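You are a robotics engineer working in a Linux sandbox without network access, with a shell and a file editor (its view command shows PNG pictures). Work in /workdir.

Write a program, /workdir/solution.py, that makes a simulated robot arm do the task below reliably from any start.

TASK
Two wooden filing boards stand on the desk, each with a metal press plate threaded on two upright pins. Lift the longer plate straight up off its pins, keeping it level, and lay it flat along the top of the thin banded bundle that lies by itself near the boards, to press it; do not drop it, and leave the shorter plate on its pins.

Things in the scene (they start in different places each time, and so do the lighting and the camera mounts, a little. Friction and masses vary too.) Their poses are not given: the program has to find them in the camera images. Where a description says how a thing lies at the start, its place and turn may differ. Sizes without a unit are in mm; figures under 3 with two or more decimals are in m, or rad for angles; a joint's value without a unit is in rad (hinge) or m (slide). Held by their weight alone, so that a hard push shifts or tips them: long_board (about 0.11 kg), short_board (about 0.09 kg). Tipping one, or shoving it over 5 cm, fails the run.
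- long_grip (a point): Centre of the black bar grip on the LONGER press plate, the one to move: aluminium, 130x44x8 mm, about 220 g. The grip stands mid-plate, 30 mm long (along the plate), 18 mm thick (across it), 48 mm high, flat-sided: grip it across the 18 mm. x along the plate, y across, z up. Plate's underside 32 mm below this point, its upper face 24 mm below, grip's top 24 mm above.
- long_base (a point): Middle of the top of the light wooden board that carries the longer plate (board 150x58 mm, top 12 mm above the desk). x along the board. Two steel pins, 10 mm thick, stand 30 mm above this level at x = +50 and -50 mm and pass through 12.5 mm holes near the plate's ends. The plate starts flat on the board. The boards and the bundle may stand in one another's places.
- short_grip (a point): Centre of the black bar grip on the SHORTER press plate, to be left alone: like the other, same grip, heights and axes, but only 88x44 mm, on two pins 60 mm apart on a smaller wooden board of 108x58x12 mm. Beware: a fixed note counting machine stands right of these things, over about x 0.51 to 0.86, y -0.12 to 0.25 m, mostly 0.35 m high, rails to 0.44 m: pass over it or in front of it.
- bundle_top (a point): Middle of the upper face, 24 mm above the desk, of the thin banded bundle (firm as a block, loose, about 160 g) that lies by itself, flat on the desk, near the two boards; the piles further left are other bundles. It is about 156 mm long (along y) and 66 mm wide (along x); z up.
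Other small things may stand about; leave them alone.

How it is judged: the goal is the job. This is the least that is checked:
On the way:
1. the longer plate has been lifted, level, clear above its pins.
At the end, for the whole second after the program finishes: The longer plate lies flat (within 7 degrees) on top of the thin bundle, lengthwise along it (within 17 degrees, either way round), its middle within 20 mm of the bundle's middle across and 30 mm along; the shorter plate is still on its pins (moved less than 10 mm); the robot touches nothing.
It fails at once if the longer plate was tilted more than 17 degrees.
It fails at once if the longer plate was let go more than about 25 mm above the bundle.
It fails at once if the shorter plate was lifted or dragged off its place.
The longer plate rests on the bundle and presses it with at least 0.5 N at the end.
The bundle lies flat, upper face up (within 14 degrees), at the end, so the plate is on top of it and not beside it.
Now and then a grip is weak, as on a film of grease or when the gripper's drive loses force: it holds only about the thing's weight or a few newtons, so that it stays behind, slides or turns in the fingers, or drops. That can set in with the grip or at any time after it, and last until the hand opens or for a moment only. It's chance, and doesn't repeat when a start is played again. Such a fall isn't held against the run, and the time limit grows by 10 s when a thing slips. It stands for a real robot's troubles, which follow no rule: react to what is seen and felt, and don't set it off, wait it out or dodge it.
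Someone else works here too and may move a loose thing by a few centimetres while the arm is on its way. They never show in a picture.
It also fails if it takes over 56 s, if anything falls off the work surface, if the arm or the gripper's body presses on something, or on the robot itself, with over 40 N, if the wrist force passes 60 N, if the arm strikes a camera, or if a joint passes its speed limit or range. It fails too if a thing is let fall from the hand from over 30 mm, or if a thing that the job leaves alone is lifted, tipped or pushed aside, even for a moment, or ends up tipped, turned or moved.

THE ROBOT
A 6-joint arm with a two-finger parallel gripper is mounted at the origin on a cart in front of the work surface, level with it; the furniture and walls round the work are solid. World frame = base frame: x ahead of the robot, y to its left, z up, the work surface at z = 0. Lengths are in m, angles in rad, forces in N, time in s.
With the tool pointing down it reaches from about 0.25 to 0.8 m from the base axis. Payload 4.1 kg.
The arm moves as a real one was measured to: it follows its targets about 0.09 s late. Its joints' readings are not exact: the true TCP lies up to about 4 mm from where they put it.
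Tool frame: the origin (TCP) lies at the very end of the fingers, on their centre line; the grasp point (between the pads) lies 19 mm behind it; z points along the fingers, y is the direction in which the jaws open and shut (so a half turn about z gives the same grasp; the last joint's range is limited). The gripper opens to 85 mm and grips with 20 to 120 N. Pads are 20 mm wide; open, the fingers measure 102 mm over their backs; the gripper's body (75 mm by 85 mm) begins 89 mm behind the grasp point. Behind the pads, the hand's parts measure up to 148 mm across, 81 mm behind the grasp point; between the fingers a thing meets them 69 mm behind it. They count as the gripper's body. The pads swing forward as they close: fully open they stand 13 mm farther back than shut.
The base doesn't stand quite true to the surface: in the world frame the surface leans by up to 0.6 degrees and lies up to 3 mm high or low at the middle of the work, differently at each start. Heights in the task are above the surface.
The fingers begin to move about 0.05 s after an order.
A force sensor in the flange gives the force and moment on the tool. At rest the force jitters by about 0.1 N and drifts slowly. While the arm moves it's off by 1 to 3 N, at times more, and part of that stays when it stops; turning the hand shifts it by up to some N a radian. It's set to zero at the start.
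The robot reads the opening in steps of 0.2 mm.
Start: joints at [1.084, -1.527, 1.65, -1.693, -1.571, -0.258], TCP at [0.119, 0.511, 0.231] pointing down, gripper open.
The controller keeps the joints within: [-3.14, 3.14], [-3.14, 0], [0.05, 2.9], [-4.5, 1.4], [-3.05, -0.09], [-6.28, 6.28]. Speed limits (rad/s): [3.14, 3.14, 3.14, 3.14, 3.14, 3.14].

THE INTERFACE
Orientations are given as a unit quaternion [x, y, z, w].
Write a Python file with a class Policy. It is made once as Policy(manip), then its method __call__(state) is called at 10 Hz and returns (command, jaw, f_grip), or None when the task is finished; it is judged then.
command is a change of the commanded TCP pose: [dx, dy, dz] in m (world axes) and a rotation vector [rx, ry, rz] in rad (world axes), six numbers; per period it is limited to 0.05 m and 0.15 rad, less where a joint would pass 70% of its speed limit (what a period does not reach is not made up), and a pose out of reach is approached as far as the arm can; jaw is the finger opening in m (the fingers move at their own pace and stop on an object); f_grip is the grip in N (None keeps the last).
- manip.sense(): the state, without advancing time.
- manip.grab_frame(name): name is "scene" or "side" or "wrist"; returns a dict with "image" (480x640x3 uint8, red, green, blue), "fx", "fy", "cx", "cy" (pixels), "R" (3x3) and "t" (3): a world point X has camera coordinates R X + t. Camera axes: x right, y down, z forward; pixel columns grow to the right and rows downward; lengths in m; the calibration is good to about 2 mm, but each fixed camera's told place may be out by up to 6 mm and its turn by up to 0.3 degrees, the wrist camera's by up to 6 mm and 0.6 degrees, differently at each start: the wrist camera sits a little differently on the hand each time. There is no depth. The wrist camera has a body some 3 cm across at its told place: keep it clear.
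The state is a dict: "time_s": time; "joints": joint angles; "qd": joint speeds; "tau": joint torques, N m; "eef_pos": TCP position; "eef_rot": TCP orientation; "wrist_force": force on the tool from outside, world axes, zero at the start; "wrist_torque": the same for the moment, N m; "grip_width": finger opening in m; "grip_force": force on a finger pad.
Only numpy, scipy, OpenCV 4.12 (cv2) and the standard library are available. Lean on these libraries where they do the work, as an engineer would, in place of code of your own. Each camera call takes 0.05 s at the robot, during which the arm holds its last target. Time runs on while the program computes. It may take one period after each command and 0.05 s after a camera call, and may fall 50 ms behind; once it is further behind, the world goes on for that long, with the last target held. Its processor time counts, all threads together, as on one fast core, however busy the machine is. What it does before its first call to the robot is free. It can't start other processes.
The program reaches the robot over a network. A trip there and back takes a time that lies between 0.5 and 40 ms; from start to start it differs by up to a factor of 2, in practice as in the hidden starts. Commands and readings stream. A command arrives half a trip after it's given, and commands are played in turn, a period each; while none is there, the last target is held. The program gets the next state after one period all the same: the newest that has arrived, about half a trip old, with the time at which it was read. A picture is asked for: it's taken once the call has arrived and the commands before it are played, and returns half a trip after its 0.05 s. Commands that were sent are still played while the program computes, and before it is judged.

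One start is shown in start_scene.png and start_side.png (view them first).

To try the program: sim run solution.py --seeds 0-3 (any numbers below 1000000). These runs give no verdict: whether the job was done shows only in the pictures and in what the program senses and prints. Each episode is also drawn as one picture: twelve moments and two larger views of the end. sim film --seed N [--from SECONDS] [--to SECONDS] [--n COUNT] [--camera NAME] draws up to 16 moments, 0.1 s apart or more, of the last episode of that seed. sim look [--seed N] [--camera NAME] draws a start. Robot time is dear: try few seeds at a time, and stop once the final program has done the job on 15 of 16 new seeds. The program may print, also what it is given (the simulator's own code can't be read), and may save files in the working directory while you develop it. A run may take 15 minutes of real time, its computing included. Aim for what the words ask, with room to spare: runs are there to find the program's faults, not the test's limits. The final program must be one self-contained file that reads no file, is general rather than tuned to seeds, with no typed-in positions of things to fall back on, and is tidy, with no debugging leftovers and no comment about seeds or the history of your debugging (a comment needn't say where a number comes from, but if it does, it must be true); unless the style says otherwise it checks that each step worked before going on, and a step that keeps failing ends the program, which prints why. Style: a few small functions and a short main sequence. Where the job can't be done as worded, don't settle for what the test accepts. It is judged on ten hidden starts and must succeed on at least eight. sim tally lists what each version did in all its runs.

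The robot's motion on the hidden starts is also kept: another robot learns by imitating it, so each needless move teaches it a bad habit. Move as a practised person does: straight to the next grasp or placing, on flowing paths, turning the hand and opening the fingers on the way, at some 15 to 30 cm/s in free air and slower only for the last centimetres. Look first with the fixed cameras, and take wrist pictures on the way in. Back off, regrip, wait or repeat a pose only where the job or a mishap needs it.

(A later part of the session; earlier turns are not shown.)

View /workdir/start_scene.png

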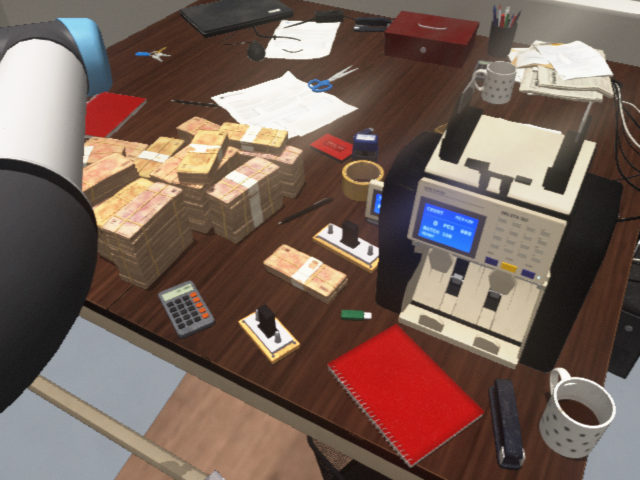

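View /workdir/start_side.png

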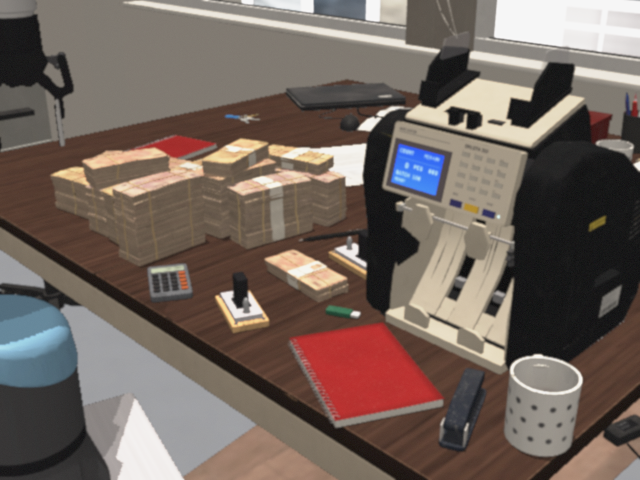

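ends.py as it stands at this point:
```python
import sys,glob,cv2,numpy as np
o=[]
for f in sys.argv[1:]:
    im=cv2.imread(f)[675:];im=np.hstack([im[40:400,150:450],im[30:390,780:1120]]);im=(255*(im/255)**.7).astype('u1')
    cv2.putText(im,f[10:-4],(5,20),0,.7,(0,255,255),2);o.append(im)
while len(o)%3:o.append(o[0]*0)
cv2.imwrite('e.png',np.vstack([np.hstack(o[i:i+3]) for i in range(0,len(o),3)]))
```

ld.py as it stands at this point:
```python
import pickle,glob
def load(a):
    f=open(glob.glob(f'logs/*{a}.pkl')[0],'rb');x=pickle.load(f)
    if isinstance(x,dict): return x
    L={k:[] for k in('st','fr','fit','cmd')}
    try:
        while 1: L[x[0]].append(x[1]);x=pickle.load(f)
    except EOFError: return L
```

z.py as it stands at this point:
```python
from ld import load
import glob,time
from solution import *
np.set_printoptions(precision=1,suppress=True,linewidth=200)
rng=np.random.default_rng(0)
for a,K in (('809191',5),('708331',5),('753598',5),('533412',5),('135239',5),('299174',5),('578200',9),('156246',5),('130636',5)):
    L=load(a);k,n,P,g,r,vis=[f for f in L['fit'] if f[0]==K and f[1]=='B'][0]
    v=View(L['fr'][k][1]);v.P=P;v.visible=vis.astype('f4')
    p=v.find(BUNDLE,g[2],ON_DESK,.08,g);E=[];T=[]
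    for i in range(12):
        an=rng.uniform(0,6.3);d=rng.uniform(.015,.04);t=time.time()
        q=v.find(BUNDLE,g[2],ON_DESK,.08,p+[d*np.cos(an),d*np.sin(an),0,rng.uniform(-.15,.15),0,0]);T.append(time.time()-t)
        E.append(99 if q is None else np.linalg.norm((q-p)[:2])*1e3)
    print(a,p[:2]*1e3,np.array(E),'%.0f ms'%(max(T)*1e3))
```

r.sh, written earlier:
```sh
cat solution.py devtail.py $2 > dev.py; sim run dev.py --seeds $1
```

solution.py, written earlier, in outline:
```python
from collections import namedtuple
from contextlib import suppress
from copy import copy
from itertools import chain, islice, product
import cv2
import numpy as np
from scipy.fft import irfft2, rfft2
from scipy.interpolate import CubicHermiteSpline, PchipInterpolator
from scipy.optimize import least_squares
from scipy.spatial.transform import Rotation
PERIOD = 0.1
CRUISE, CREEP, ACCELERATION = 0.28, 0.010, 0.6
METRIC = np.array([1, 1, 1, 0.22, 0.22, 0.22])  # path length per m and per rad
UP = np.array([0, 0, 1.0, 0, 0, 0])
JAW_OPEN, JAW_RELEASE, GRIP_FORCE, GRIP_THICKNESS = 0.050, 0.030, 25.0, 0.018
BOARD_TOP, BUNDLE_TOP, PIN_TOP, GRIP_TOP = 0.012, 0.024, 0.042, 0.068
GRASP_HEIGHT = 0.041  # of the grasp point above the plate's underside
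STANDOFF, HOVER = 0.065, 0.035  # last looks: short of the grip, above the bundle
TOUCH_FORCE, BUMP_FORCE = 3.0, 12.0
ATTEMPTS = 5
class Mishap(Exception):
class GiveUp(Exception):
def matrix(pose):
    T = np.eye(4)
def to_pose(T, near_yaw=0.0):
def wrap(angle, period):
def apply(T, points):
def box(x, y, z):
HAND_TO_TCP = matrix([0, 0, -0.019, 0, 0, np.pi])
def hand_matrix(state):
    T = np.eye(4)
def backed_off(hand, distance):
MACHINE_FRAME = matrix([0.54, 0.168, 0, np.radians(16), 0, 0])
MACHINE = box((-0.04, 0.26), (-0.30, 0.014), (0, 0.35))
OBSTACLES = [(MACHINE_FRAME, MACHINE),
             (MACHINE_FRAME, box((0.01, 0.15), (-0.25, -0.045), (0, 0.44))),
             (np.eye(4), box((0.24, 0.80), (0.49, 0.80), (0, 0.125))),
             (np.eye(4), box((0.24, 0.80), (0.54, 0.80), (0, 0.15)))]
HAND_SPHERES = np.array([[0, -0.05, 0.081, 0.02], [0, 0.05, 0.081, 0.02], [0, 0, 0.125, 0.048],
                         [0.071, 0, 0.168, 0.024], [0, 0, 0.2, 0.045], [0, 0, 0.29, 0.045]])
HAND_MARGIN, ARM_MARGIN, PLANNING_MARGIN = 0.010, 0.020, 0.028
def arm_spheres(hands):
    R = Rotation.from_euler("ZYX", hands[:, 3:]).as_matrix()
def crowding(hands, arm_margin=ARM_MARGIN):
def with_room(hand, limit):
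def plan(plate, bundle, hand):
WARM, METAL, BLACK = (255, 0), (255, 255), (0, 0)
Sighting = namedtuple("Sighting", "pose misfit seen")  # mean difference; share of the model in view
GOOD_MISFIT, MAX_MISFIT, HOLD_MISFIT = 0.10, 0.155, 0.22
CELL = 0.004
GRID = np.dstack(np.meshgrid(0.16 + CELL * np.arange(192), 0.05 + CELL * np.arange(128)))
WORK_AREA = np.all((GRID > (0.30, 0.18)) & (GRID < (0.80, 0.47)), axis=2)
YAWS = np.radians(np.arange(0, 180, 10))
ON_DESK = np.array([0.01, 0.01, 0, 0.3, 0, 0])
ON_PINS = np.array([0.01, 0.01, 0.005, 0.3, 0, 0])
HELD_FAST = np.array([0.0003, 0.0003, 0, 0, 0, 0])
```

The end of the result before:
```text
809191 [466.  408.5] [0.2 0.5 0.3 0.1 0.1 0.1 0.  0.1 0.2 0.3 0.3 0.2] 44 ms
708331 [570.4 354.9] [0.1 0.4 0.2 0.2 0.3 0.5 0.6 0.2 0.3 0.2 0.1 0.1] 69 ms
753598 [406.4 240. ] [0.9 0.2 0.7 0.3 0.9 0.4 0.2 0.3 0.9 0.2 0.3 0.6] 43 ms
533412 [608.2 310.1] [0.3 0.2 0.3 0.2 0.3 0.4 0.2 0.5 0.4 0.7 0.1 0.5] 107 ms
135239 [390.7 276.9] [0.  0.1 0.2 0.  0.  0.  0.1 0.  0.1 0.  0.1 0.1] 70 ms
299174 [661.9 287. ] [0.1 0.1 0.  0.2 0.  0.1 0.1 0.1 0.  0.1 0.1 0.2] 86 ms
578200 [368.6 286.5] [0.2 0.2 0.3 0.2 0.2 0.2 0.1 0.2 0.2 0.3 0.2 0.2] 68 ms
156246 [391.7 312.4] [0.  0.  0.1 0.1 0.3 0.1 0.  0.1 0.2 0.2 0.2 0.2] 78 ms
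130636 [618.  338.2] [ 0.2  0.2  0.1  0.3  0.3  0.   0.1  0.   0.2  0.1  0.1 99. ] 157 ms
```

```bash
cd /workdir; sim run solution.py --seeds 200-207 | grep -v -e drawn -e printed; python3 ends.py $(ls pics/film_*_20[0-7].png)
```

View /workdir/e.png

```text
seed 200: ran (9.25 s)
  peaks (forces smoothed over 0.04 s; joint_speed as a share of its limit): {'wrist_N': 4.62, 'joint_speed': 0.43}
    done: the plate lies on the bundle
seed 201: ran (8.86 s)
  peaks (forces smoothed over 0.04 s; joint_speed as a share of its limit): {'wrist_N': 6.7, 'joint_speed': 0.45}
    done: the plate lies on the bundle
seed 202: ran (9.15 s)
  peaks (forces smoothed over 0.04 s; joint_speed as a share of its limit): {'wrist_N': 8.31, 'joint_speed': 0.47}
    done: the plate lies on the bundle
seed 203: ran (10.67 s)
  peaks (forces smoothed over 0.04 s; joint_speed as a share of its limit): {'wrist_N': 11.76, 'joint_speed': 0.3}; upsets: ['bundle was moved 23 mm at 2.0 s']
    the grip is slipping
    done: the plate lies on the bundle
seed 204: ran (8.13 s)
  peaks (forces smoothed over 0.04 s; joint_speed as a share of its limit): {'wrist_N': 8.27, 'joint_speed': 0.28}
    done: the plate lies on the bundle
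seed 205: ran (18.58 s, 0.11 s of it while the program computed)
  peaks (forces smoothed over 0.04 s; joint_speed as a share of its limit): {'wrist_N': 31.82, 'joint_speed': 0.45}; upsets: ['bundle was moved 21 mm at 2.4 s']
    the hand met something
    done: the plate lies on the bundle
seed 206: ran (17.54 s, 0.15 s of it while the program computed)
  peaks (forces smoothed over 0.04 s; joint_speed as a share of its limit): {'wrist_N': 3.03, 'joint_speed': 0.28}
    the plate is not where it was seen
    the plate is not where it was seen
    the plate is not where it was seen
    the plate is not where it was seen
    the plate is not where it was seen
    giving up: the plate is not on the bundle after 5 attempts
seed 207: ran (7.93 s)
  peaks (forces smoothed over 0.04 s; joint_speed as a share of its limit): {'wrist_N': 4.55, 'joint_speed': 0.25}; upsets: ['bundle was moved 16 mm at 1.7 s']
    done: the plate lies on the bundle
8 run
```

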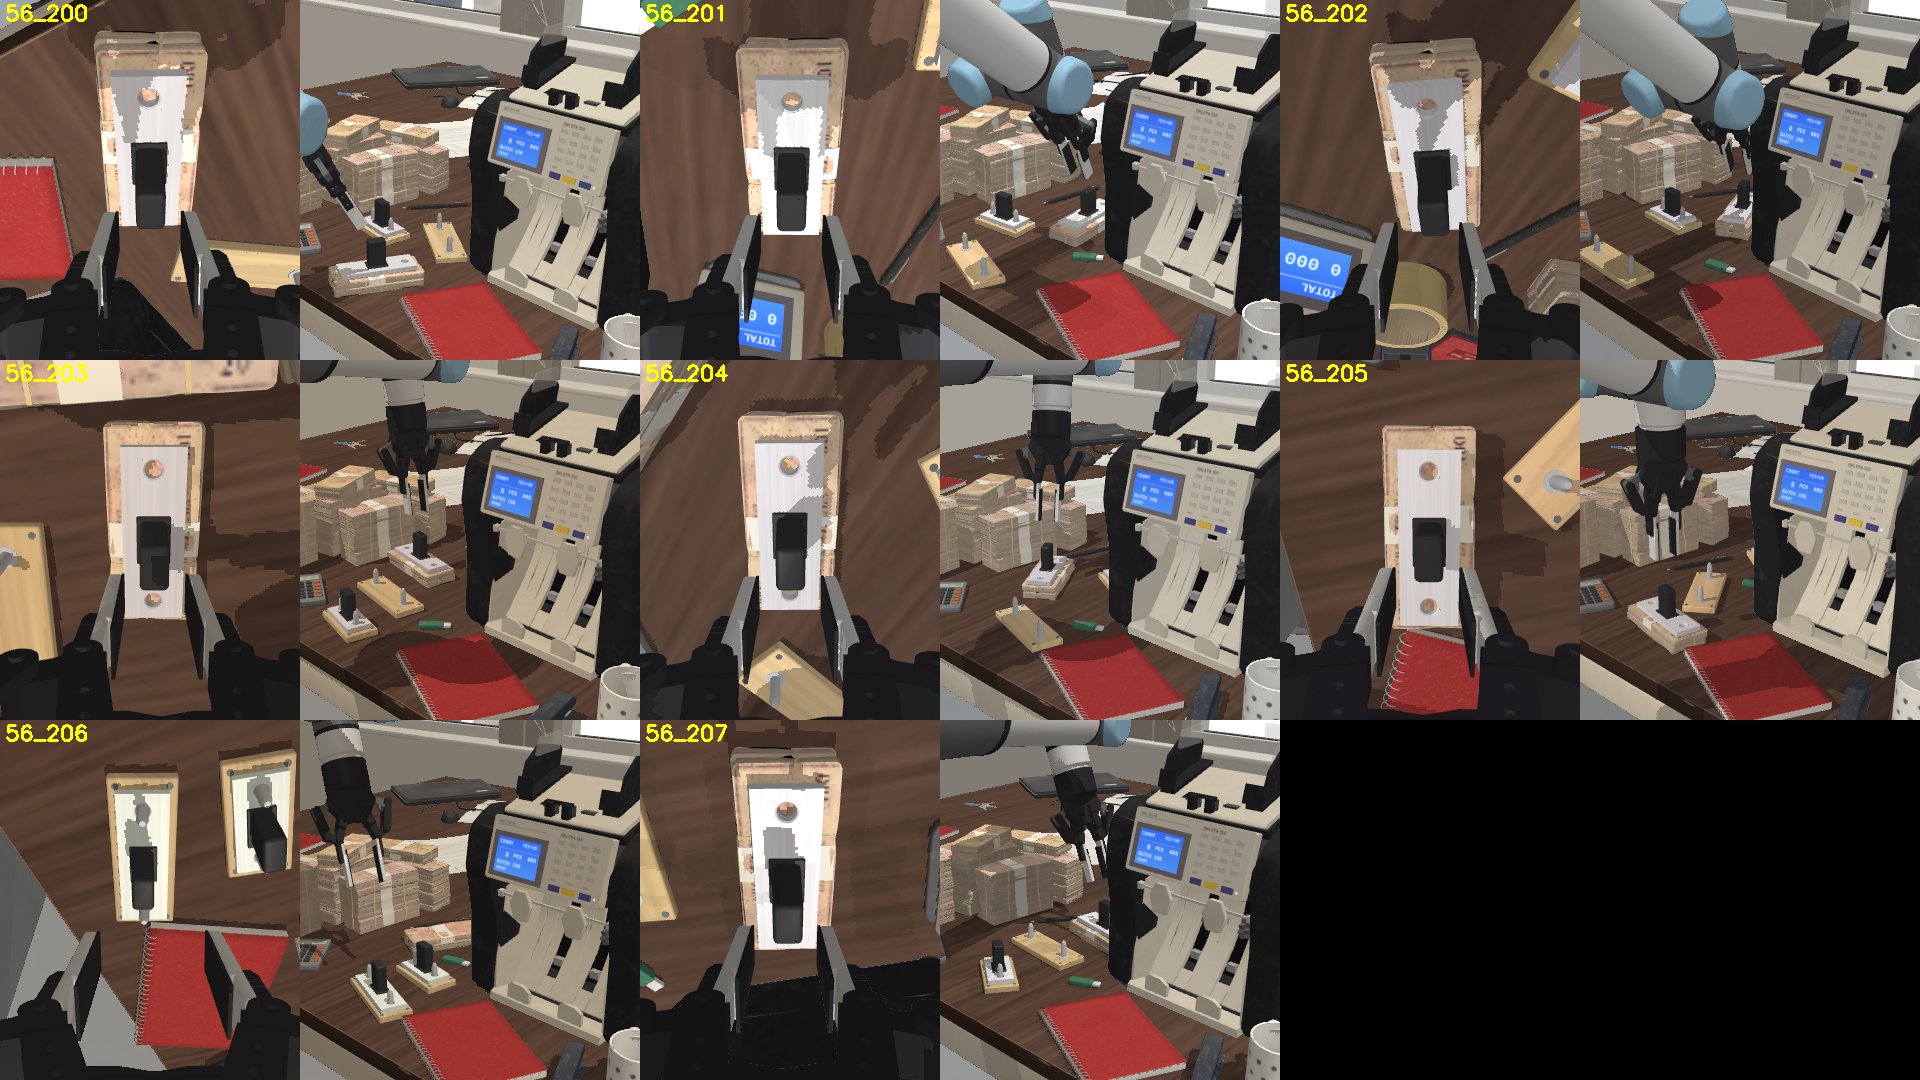

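```bash
cd /workdir; f=$(ls pics/film_*_205.png | tail -1); cp $f old205.png; sh r.sh 205,206
```

View /workdir/old205.png

```text
seed 205: ran (18.27 s, 0.09 s of it while the program computed)
  peaks (forces smoothed over 0.04 s; joint_speed as a share of its limit): {'wrist_N': 48.13, 'joint_speed': 0.44}; upsets: ['bundle was moved 21 mm at 2.4 s']
  printed:
    log 189391
    plan [50. 35. 93.]
    plan [51. 35. 94.]
    the hand met something
    plan [13.  0. 94.]
    plan [13.  0. 95.]
    rel [-7.4 -2.8 26.8 -0.2  0.   0. ]
    done: the plate lies on the bundle
    shift [-1.6375 -5.1973 -3.5101] crowd 0.03
seed 206: ran (17.34 s, 0.05 s of it while the program computed)
  peaks (forces smoothed over 0.04 s; joint_speed as a share of its limit): {'wrist_N': 3.04, 'joint_speed': 0.28}
  printed:
    log 958803
    plan [ 83.  30. 168.]
    plan [ 87.  30. 168.]
    the plate is not where it was seen
    plan [ 85.  25. 169.]
    plan [ 85.  25. 170.]
    the plate is not where it was seen
    plan [ 86.  25. 169.]
    the plate is not where it was seen
    plan [ 85.  25. 169.]
    the plate is not where it was seen
    plan [ 85.  25. 169.]
    the plate is not where it was seen
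    giving up: the plate is not on the bundle after 5 attempts
    shift [ 0.8287 -3.5219 -0.0002] crowd 0.0
seed 205 drawn, picture: /workdir/pics/film_58_205.png
seed 206 drawn, picture: /workdir/pics/film_58_206.png
2 run
```

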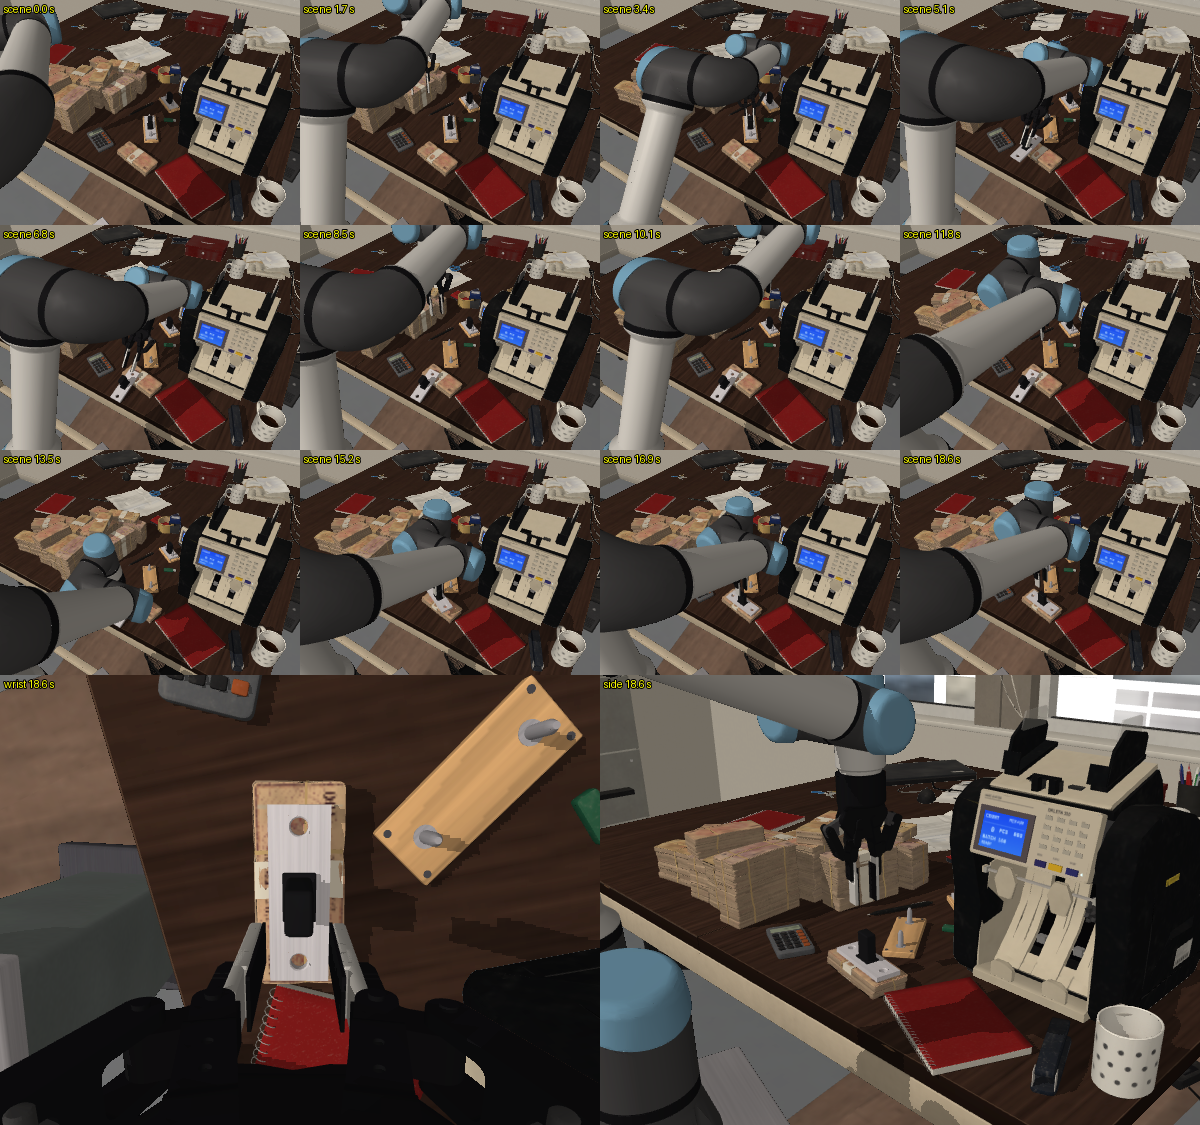

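```bash
cd /workdir; python3 show.py 958803 | head -14; cp w.png w2.png; python3 show.py 189391 -t | grep -E "^[0-9]+ t=|^4\.[0-9]|^5\.|^6\.[0-4]"
cat > z.py <<'E'
from ld import load
from solution import *
import pickle,glob
R=[]
for a,k in(('958803',3),('958803',2),('189391',4)):
    L=load(a);im=L['fr'][k][1]['image'];m=material_maps(im)
    R.append(np.vstack([im[...,::-1],(np.dstack([m[...,1],m[...,0],m[...,0]])*255).astype('u1')]))
print(load('958803')['fr'][3][1]['image'][110:320:12,305].tolist())
cv2.imwrite('w2.png',np.hstack(R))
E
python3 z.py
```

View /workdir/w.png

View /workdir/w2.png

```text
== 958803
1 t=0.0 L [0.3876 0.2461 0.0077 1.4526 0.     0.    ] mis 0.057 seen 0.81 
1 t=0.0 L [0.3876 0.2461 0.0077 1.4526 0.     0.    ] mis 0.059 seen 0.80 
1 t=0.0 B [0.5996 0.3814 0.     2.9233 0.     0.    ] mis 0.042 seen 1.05 
1 t=0.0 B [0.5995 0.3812 0.     2.9347 0.     0.    ] mis 0.042 seen 1.02 
1 t=0.0 S [0.4881 0.2694 0.012  1.6319 0.     0.    ] mis 0.062 seen 0.67 
1 t=0.0 S [0.4878 0.2689 0.012  1.6359 0.     0.    ] mis 0.062 seen 0.70 
2 t=1.3 L [0.3891 0.2487 0.0095 1.5153 0.     0.    ] mis 0.096 seen 0.75 
2 t=1.3 B [0.6007 0.3834 0.     2.8456 0.     0.    ] mis 0.165 seen 0.03 
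2 t=1.3 B [0.5864 0.3418 0.     2.1273 0.     0.    ] mis 0.233 seen 0.03 
2 t=1.3 B [0.5854 0.4251 0.     0.9536 0.     0.    ] mis 0.196 seen 0.02 
3 t=2.0 L [0.3883 0.2494 0.0159 1.4967 0.     0.    ] mis 0.162 seen 0.87 
3 t=2.0 L [0.3881 0.2487 0.0152 1.4951 0.     0.    ] mis 0.161 seen 0.82 
3 t=2.0 L [0.436  0.296  0.0173 0.128  0.     0.    ] mis 0.230 seen 0.74 
1 t=0.0 L [0.5188 0.3253 0.021  0.8729 0.     0.    ] mis 0.086 seen 0.86 
1 t=0.0 L [0.5193 0.3259 0.0202 0.8704 0.     0.    ] mis 0.089 seen 0.83 
1 t=0.0 B [0.3775 0.2529 0.     1.6271 0.     0.    ] mis 0.050 seen 1.02 
1 t=0.0 S [0.7045 0.3876 0.012  1.2536 0.     0.    ] mis 0.078 seen 0.60 
2 t=1.7 L [0.5216 0.3273 0.0077 0.8906 0.     0.    ] mis 0.028 seen 0.77 
2 t=1.7 B [0.3779 0.2485 0.     1.6458 0.     0.    ] mis 0.067 seen 0.82 
3 t=2.5 L [0.5205 0.3269 0.0099 0.8895 0.     0.    ] mis 0.024 seen 0.84 
4 t=3.9 P [ 0.5206  0.327   0.0461  0.8895 -0.0001  0.0001] mis 0.070 seen 0.49 d [-0.0232  0.069   0.      0.      0.      0.    ]
4 t=3.9 B [ 0.3969  0.2428 -0.0021  1.6782  0.      0.    ] mis 0.024 seen 0.38 
4 t=3.9 B [ 0.3969  0.2428 -0.0021  1.6782  0.      0.    ] mis 0.024 seen 0.37 
4 t=3.9 B [ 0.3497  0.2746 -0.0021  0.2841  0.      0.    ] mis 0.075 seen 0.39 
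4 t=3.9 B [ 0.3497  0.2746 -0.0021  0.2841  0.      0.    ] mis 0.074 seen 0.42 
5 t=5.2 P [ 0.3445  0.2712  0.0611  0.1791  0.     -0.0001] mis 0.078 seen 0.49 d [ 0.3081 -0.1992  0.      0.      0.      0.    ]
5 t=5.2 P [ 0.3494  0.2715  0.0667  0.1791 -0.0156 -0.0001] mis 0.094 seen 0.58 d [  5.1984   0.1175   5.613    0.     -15.5693   0.    ]
5 t=5.2 B [ 0.3587  0.2759 -0.0021  0.2771  0.      0.    ] mis 0.127 seen 0.41 
5 t=5.2 B [ 0.3974  0.2463 -0.0021  1.6017  0.      0.    ] mis 0.065 seen 0.81 
6 t=7.0 P [ 0.3343  0.2638  0.0278  0.2759 -0.0654 -0.0945] mis 0.164 seen 0.70 d [ -2.1389  -1.3226   9.4078   7.3639 -67.1224 -94.7889]
6 t=7.0 P [ 0.3308  0.2626  0.0249  0.2858 -0.0388 -0.0917] mis 0.167 seen 0.78 d [  6.7832   0.5979  15.0091 -63.2973 -38.8304 -91.7408]
6 t=7.0 P [0.3349 0.2645 0.0184 0.2686 0.0018 0.0003] mis 0.317 seen 0.57 d [-1.5477 -0.6144  0.      0.      0.      0.    ]
6 t=7.0 P [ 0.333   0.2644  0.0225  0.2686 -0.1352  0.0003] mis 0.170 seen 0.51 d [  -3.4047   -0.6763    4.1245    0.     -136.9918    0.    ]
6 t=7.0 B [ 0.3945  0.246  -0.0021  1.6528  0.      0.    ] mis 0.096 seen 1.00 
7 t=9.0 P [ 0.3429  0.2794  0.0678  0.0267  0.1847 -0.0529] mis 0.150 seen 0.76 d [  14.9081   17.4437   57.9352 -147.7829  184.7429  -52.879 ]
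7 t=9.0 P [ 0.3656  0.3029  0.1333 -0.0675  0.2323 -0.0063] mis 0.163 seen 0.72 d [ 22.709   23.4564  65.4772 -94.2757  47.5896  46.5542]
7 t=9.0 P [ 0.3702  0.3144  0.1622 -0.2608  0.7002  0.0898] mis 0.163 seen 0.55 d [   4.6285   11.5069   28.9578 -193.3112  467.8644   96.0764]
7 t=9.0 P [ 0.3887  0.2421  0.0465  1.7843 -0.1896 -0.0341] mis 0.107 seen 0.29 d [  12.6634   16.1499   36.5799   38.9679 -189.5807  -34.1216]
7 t=9.0 P [ 0.3887  0.2438  0.0496  1.7654 -0.2268 -0.0571] mis 0.108 seen 0.25 d [  0.0386   1.6789   3.1258 -18.9461 -37.2427 -23.0047]
7 t=9.0 P [ 0.5284  0.2177 -0.0541  1.8768 -0.0311 -0.0412] mis 0.257 seen 0.05 d [  4.433  -24.3013 -63.9943 -43.0295 -31.1265 -41.2099]
7 t=9.0 B [ 0.3973  0.2433 -0.0021  1.6564  0.      0.    ] mis 0.134 seen 0.34 
7 t=9.0 B [ 0.3977  0.2434 -0.0021  1.6521  0.      0.    ] mis 0.124 seen 0.34 
7 t=9.0 B [ 0.3746  0.2474 -0.0021  1.2214  0.      0.    ] mis 0.190 seen 0.37 
7 t=9.0 B [ 0.379   0.2446 -0.0021  1.3378  0.      0.    ] mis 0.173 seen 0.36 
8 t=10.2 P [ 0.3467  0.2666  0.0322  0.2217 -0.218  -0.0133] mis 0.107 seen 0.51 d [  18.6586    8.5955   22.3559   47.1252 -217.9961  -13.3446]
8 t=10.2 P [ 0.3506  0.2685  0.0368  0.2219 -0.2411 -0.0105] mis 0.117 seen 0.51 d [  3.9432   1.9315   4.5384   0.2409 -23.1143   2.8079]
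8 t=10.2 P [ 0.3843  0.231   0.0183  1.8249 -0.1751  0.0124] mis 0.196 seen 0.38 d [   8.2739    4.9613    8.472    79.5617 -175.0905   12.3807]
8 t=10.2 P [ 0.3354  0.4181 -0.0084  1.213  -0.3108  0.1178] mis 0.261 seen 0.41 d [ -16.6068    8.0513  -18.3224 -183.2562 -310.839   117.8323]
8 t=10.2 P [ 0.335   0.4185 -0.0084  1.2094 -0.3159  0.1556] mis 0.257 seen 0.48 d [-0.3843  0.4823  0.0524 -3.6452 -5.0716 37.7932]
8 t=10.2 B [ 0.3971  0.2412 -0.0021  1.6323  0.      0.    ] mis 0.139 seen 0.62 
8 t=10.2 B [ 0.3974  0.2412 -0.0021  1.6334  0.      0.    ] mis 0.136 seen 0.62 
8 t=10.2 B [ 0.4366  0.2875 -0.0021  0.1174  0.      0.    ] mis 0.267 seen 1.00 
9 t=11.5 P [ 0.3347  0.264   0.0335  0.2242 -0.078   0.035 ] mis 0.116 seen 0.50 d [   6.6756    6.0306   23.5923 -124.8399  -77.9698   34.9955]
9 t=11.5 P [0.628  0.426  0.0099 2.2689 0.     0.    ] mis 1.000 seen 0.00 d [0. 0. 0. 0. 0. 0.]
9 t=11.5 P [0.732  0.302  0.0099 2.2689 0.     0.    ] mis 1.000 seen 0.00 d [0. 0. 0. 0. 0. 0.]
9 t=11.5 B [ 0.3947  0.245  -0.0021  1.6552  0.      0.    ] mis 0.137 seen 0.71 
9 t=11.5 B [ 0.3959  0.244  -0.0021  1.6726  0.      0.    ] mis 0.128 seen 0.70 
9 t=11.5 B [ 0.3953  0.2477 -0.0021  1.7537  0.      0.    ] mis 0.157 seen 0.69 
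9 t=11.5 B [ 0.3939  0.2425 -0.0021  1.6702  0.      0.    ] mis 0.151 seen 0.69 
10 t=12.4 P [ 0.3325  0.2628  0.0268  0.2463 -0.1661 -0.065 ] mis 0.162 seen 0.76 d [ -2.2041  -1.1917  -6.6238  22.0248 -88.1775 -64.9737]
10 t=12.4 P [ 0.332   0.2633  0.0251  0.2559 -0.1381 -0.0492] mis 0.131 seen 0.89 d [   3.9789    1.2904   15.1887  -93.2058 -138.1488  -49.1609]
11 t=13.8 P [ 0.3317  0.2624  0.0439  0.2559 -0.1373 -0.0001] mis 0.139 seen 0.41 d [-0.0667 -0.7612  0.      0.      0.      0.    ]
11 t=13.8 P [ 0.3333  0.261   0.052   0.2559 -0.1399 -0.0001] mis 0.195 seen 0.52 d [ 1.5372 -2.1652  8.0884  0.     -2.6094  0.    ]
11 t=13.8 B [ 0.3961  0.2457 -0.0021  1.6528  0.      0.    ] mis 0.067 seen 0.79 
12 t=15.2 P [ 0.3954  0.2454  0.0617  1.6359 -0.0016  0.0001] mis 0.077 seen 0.41 d [ 0.0675 -0.5134  0.      0.      0.      0.    ]
12 t=15.2 P [ 0.3956  0.2446  0.0569  1.6359 -0.0451  0.0001] mis 0.066 seen 0.46 d [  0.2209  -1.2915  -4.7333   0.     -43.4523   0.    ]
12 t=15.2 B [ 0.3976  0.2444 -0.0021  1.6465  0.      0.    ] mis 0.042 seen 0.13 
13 t=16.9 P [ 0.401   0.2371  0.0247  1.643   0.0388 -0.032 ] mis 0.090 seen 0.78 d [  1.7874  -7.6839  -7.0731  -3.6684  39.4376 -26.7905]
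13 t=16.9 B [ 0.3976  0.2443 -0.0021  1.6459  0.      0.    ] mis 0.040 seen 0.27 
4.09 [0.5191 0.3265 0.0948 0.8845 0.6114] cz 0.1082 v 0.15 [ 0.6 -0.1 -4.2] w 17.0 f 26.6
4.19 [0.5128 0.3246 0.1028 0.858  0.6108] cz 0.1089 v 0.19 [ 0.4  0.5 -2.2] w 17.0 f 26.6
4.29 [0.4996 0.3204 0.1075 0.804  0.6102] cz 0.1089 v 0.21 [ 0.4  0.7 -1.6] w 17.0 f 26.6
4.39 [0.4815 0.3147 0.1085 0.7315 0.6104] cz 0.1089 v 0.21 [ 0.7 -0.7 -1.7] w 17.0 f 26.6
4.49 [0.4614 0.3083 0.1087 0.6508 0.6106] cz 0.1089 v 0.21 [-1.1  1.3 -3. ] w 17.0 f 26.6
4.59 [0.441  0.3018 0.1087 0.5686 0.6107] cz 0.1089 v 0.21 [-0.1 -0.5 -2.3] w 17.0 f 26.6
4.69 [0.4206 0.2954 0.1088 0.4863 0.6106] cz 0.1089 v 0.21 [ 0.9  0.3 -3. ] w 17.0 f 26.6
4.79 [0.4002 0.2889 0.1088 0.4042 0.6107] cz 0.1089 v 0.18 [ 1.1 -0.5 -2.4] w 17.0 f 26.6
4.89 [0.3805 0.2828 0.1088 0.3249 0.611 ] cz 0.1080 v 0.14 [-0.7 -1.2 -2.6] w 17.0 f 26.6
4.99 [0.3637 0.2775 0.1087 0.2576 0.611 ] cz 0.1033 v 0.10 [-1.5 -0.6 -2.3] w 17.0 f 26.6
5.09 [0.3514 0.2737 0.1069 0.2081 0.6107] cz 0.0979 v 0.06 [-0.8 -1.2 -1.8] w 17.0 f 26.6
5.19 [0.3445 0.2715 0.1025 0.1803 0.6108] cz 0.0865 v 0.12 [-1.1 -0.5 -2.1] w 17.0 f 26.6
5.35 [0.3419 0.2707 0.0952 0.1701 0.6101] cz 0.0753 v 0.12 [ 0.5 -0.3 -0.7] w 17.0 f 26.7
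5.45 [0.3393 0.2696 0.0849 0.1698 0.6106] cz 0.0664 v 0.09 [-0.1 -0.4 -1.8] w 17.0 f 26.6
5.55 [0.3373 0.2681 0.0742 0.1866 0.6112] cz 0.0605 v 0.06 [-0.7 -0.9 -2.2] w 17.0 f 26.6
5.65 [0.3366 0.2666 0.0658 0.222  0.6114] cz 0.0567 v 0.04 [ 0.6 -0.8 -3. ] w 17.0 f 26.6
5.75 [0.3366 0.2652 0.0608 0.2684 0.6124] cz 0.0608 v 0.04 [-7.5 -1.2 29.9] w 17.0 f 29.4
5.85 [0.3368 0.2647 0.0594 0.2942 0.6127] cz 0.0593 v 0.02 [-4.7 -1.5 21.7] w 17.0 f 29.3
5.95 [0.3368 0.2651 0.0601 0.2729 0.6117] cz 0.0578 v 0.02 [ 0.2 -1.2 -1.8] w 17.0 f 27.3
6.05 [0.3365 0.2651 0.0594 0.2688 0.6126] cz 0.0594 v 0.02 [-2.9 -1.2 18.5] w 17.0 f 29.0
6.15 [0.3364 0.2652 0.0593 0.2687 0.6126] cz 0.0594 v 0.00 [-3.  -1.1 20. ] w 17.0 f 29.2
6.25 [0.3366 0.2652 0.0595 0.2688 0.6121] cz 0.0594 v 0.00 [-0.4 -0.3  0.2] w 21.7 f 0.0
6.35 [0.3365 0.2651 0.0594 0.2688 0.6125] cz 0.0642 v 0.06 [-0.2 -0.7  0.1] w 30.0 f 0.0
6.45 [0.3371 0.2653 0.0605 0.2689 0.6132] cz 0.0740 v 0.12 [-0.5 -0.8 -0.3] w 30.0 f 0.0
[[221, 178, 116], [144, 143, 130], [242, 242, 234], [242, 242, 233], [242, 242, 234], [157, 155, 140], [151, 150, 135], [169, 168, 153], [152, 152, 137], [239, 240, 230], [239, 239, 230], [238, 238, 229], [239, 239, 228], [238, 238, 227], [237, 237, 226], [87, 67, 54], [79, 62, 51], [84, 61, 50]]
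```

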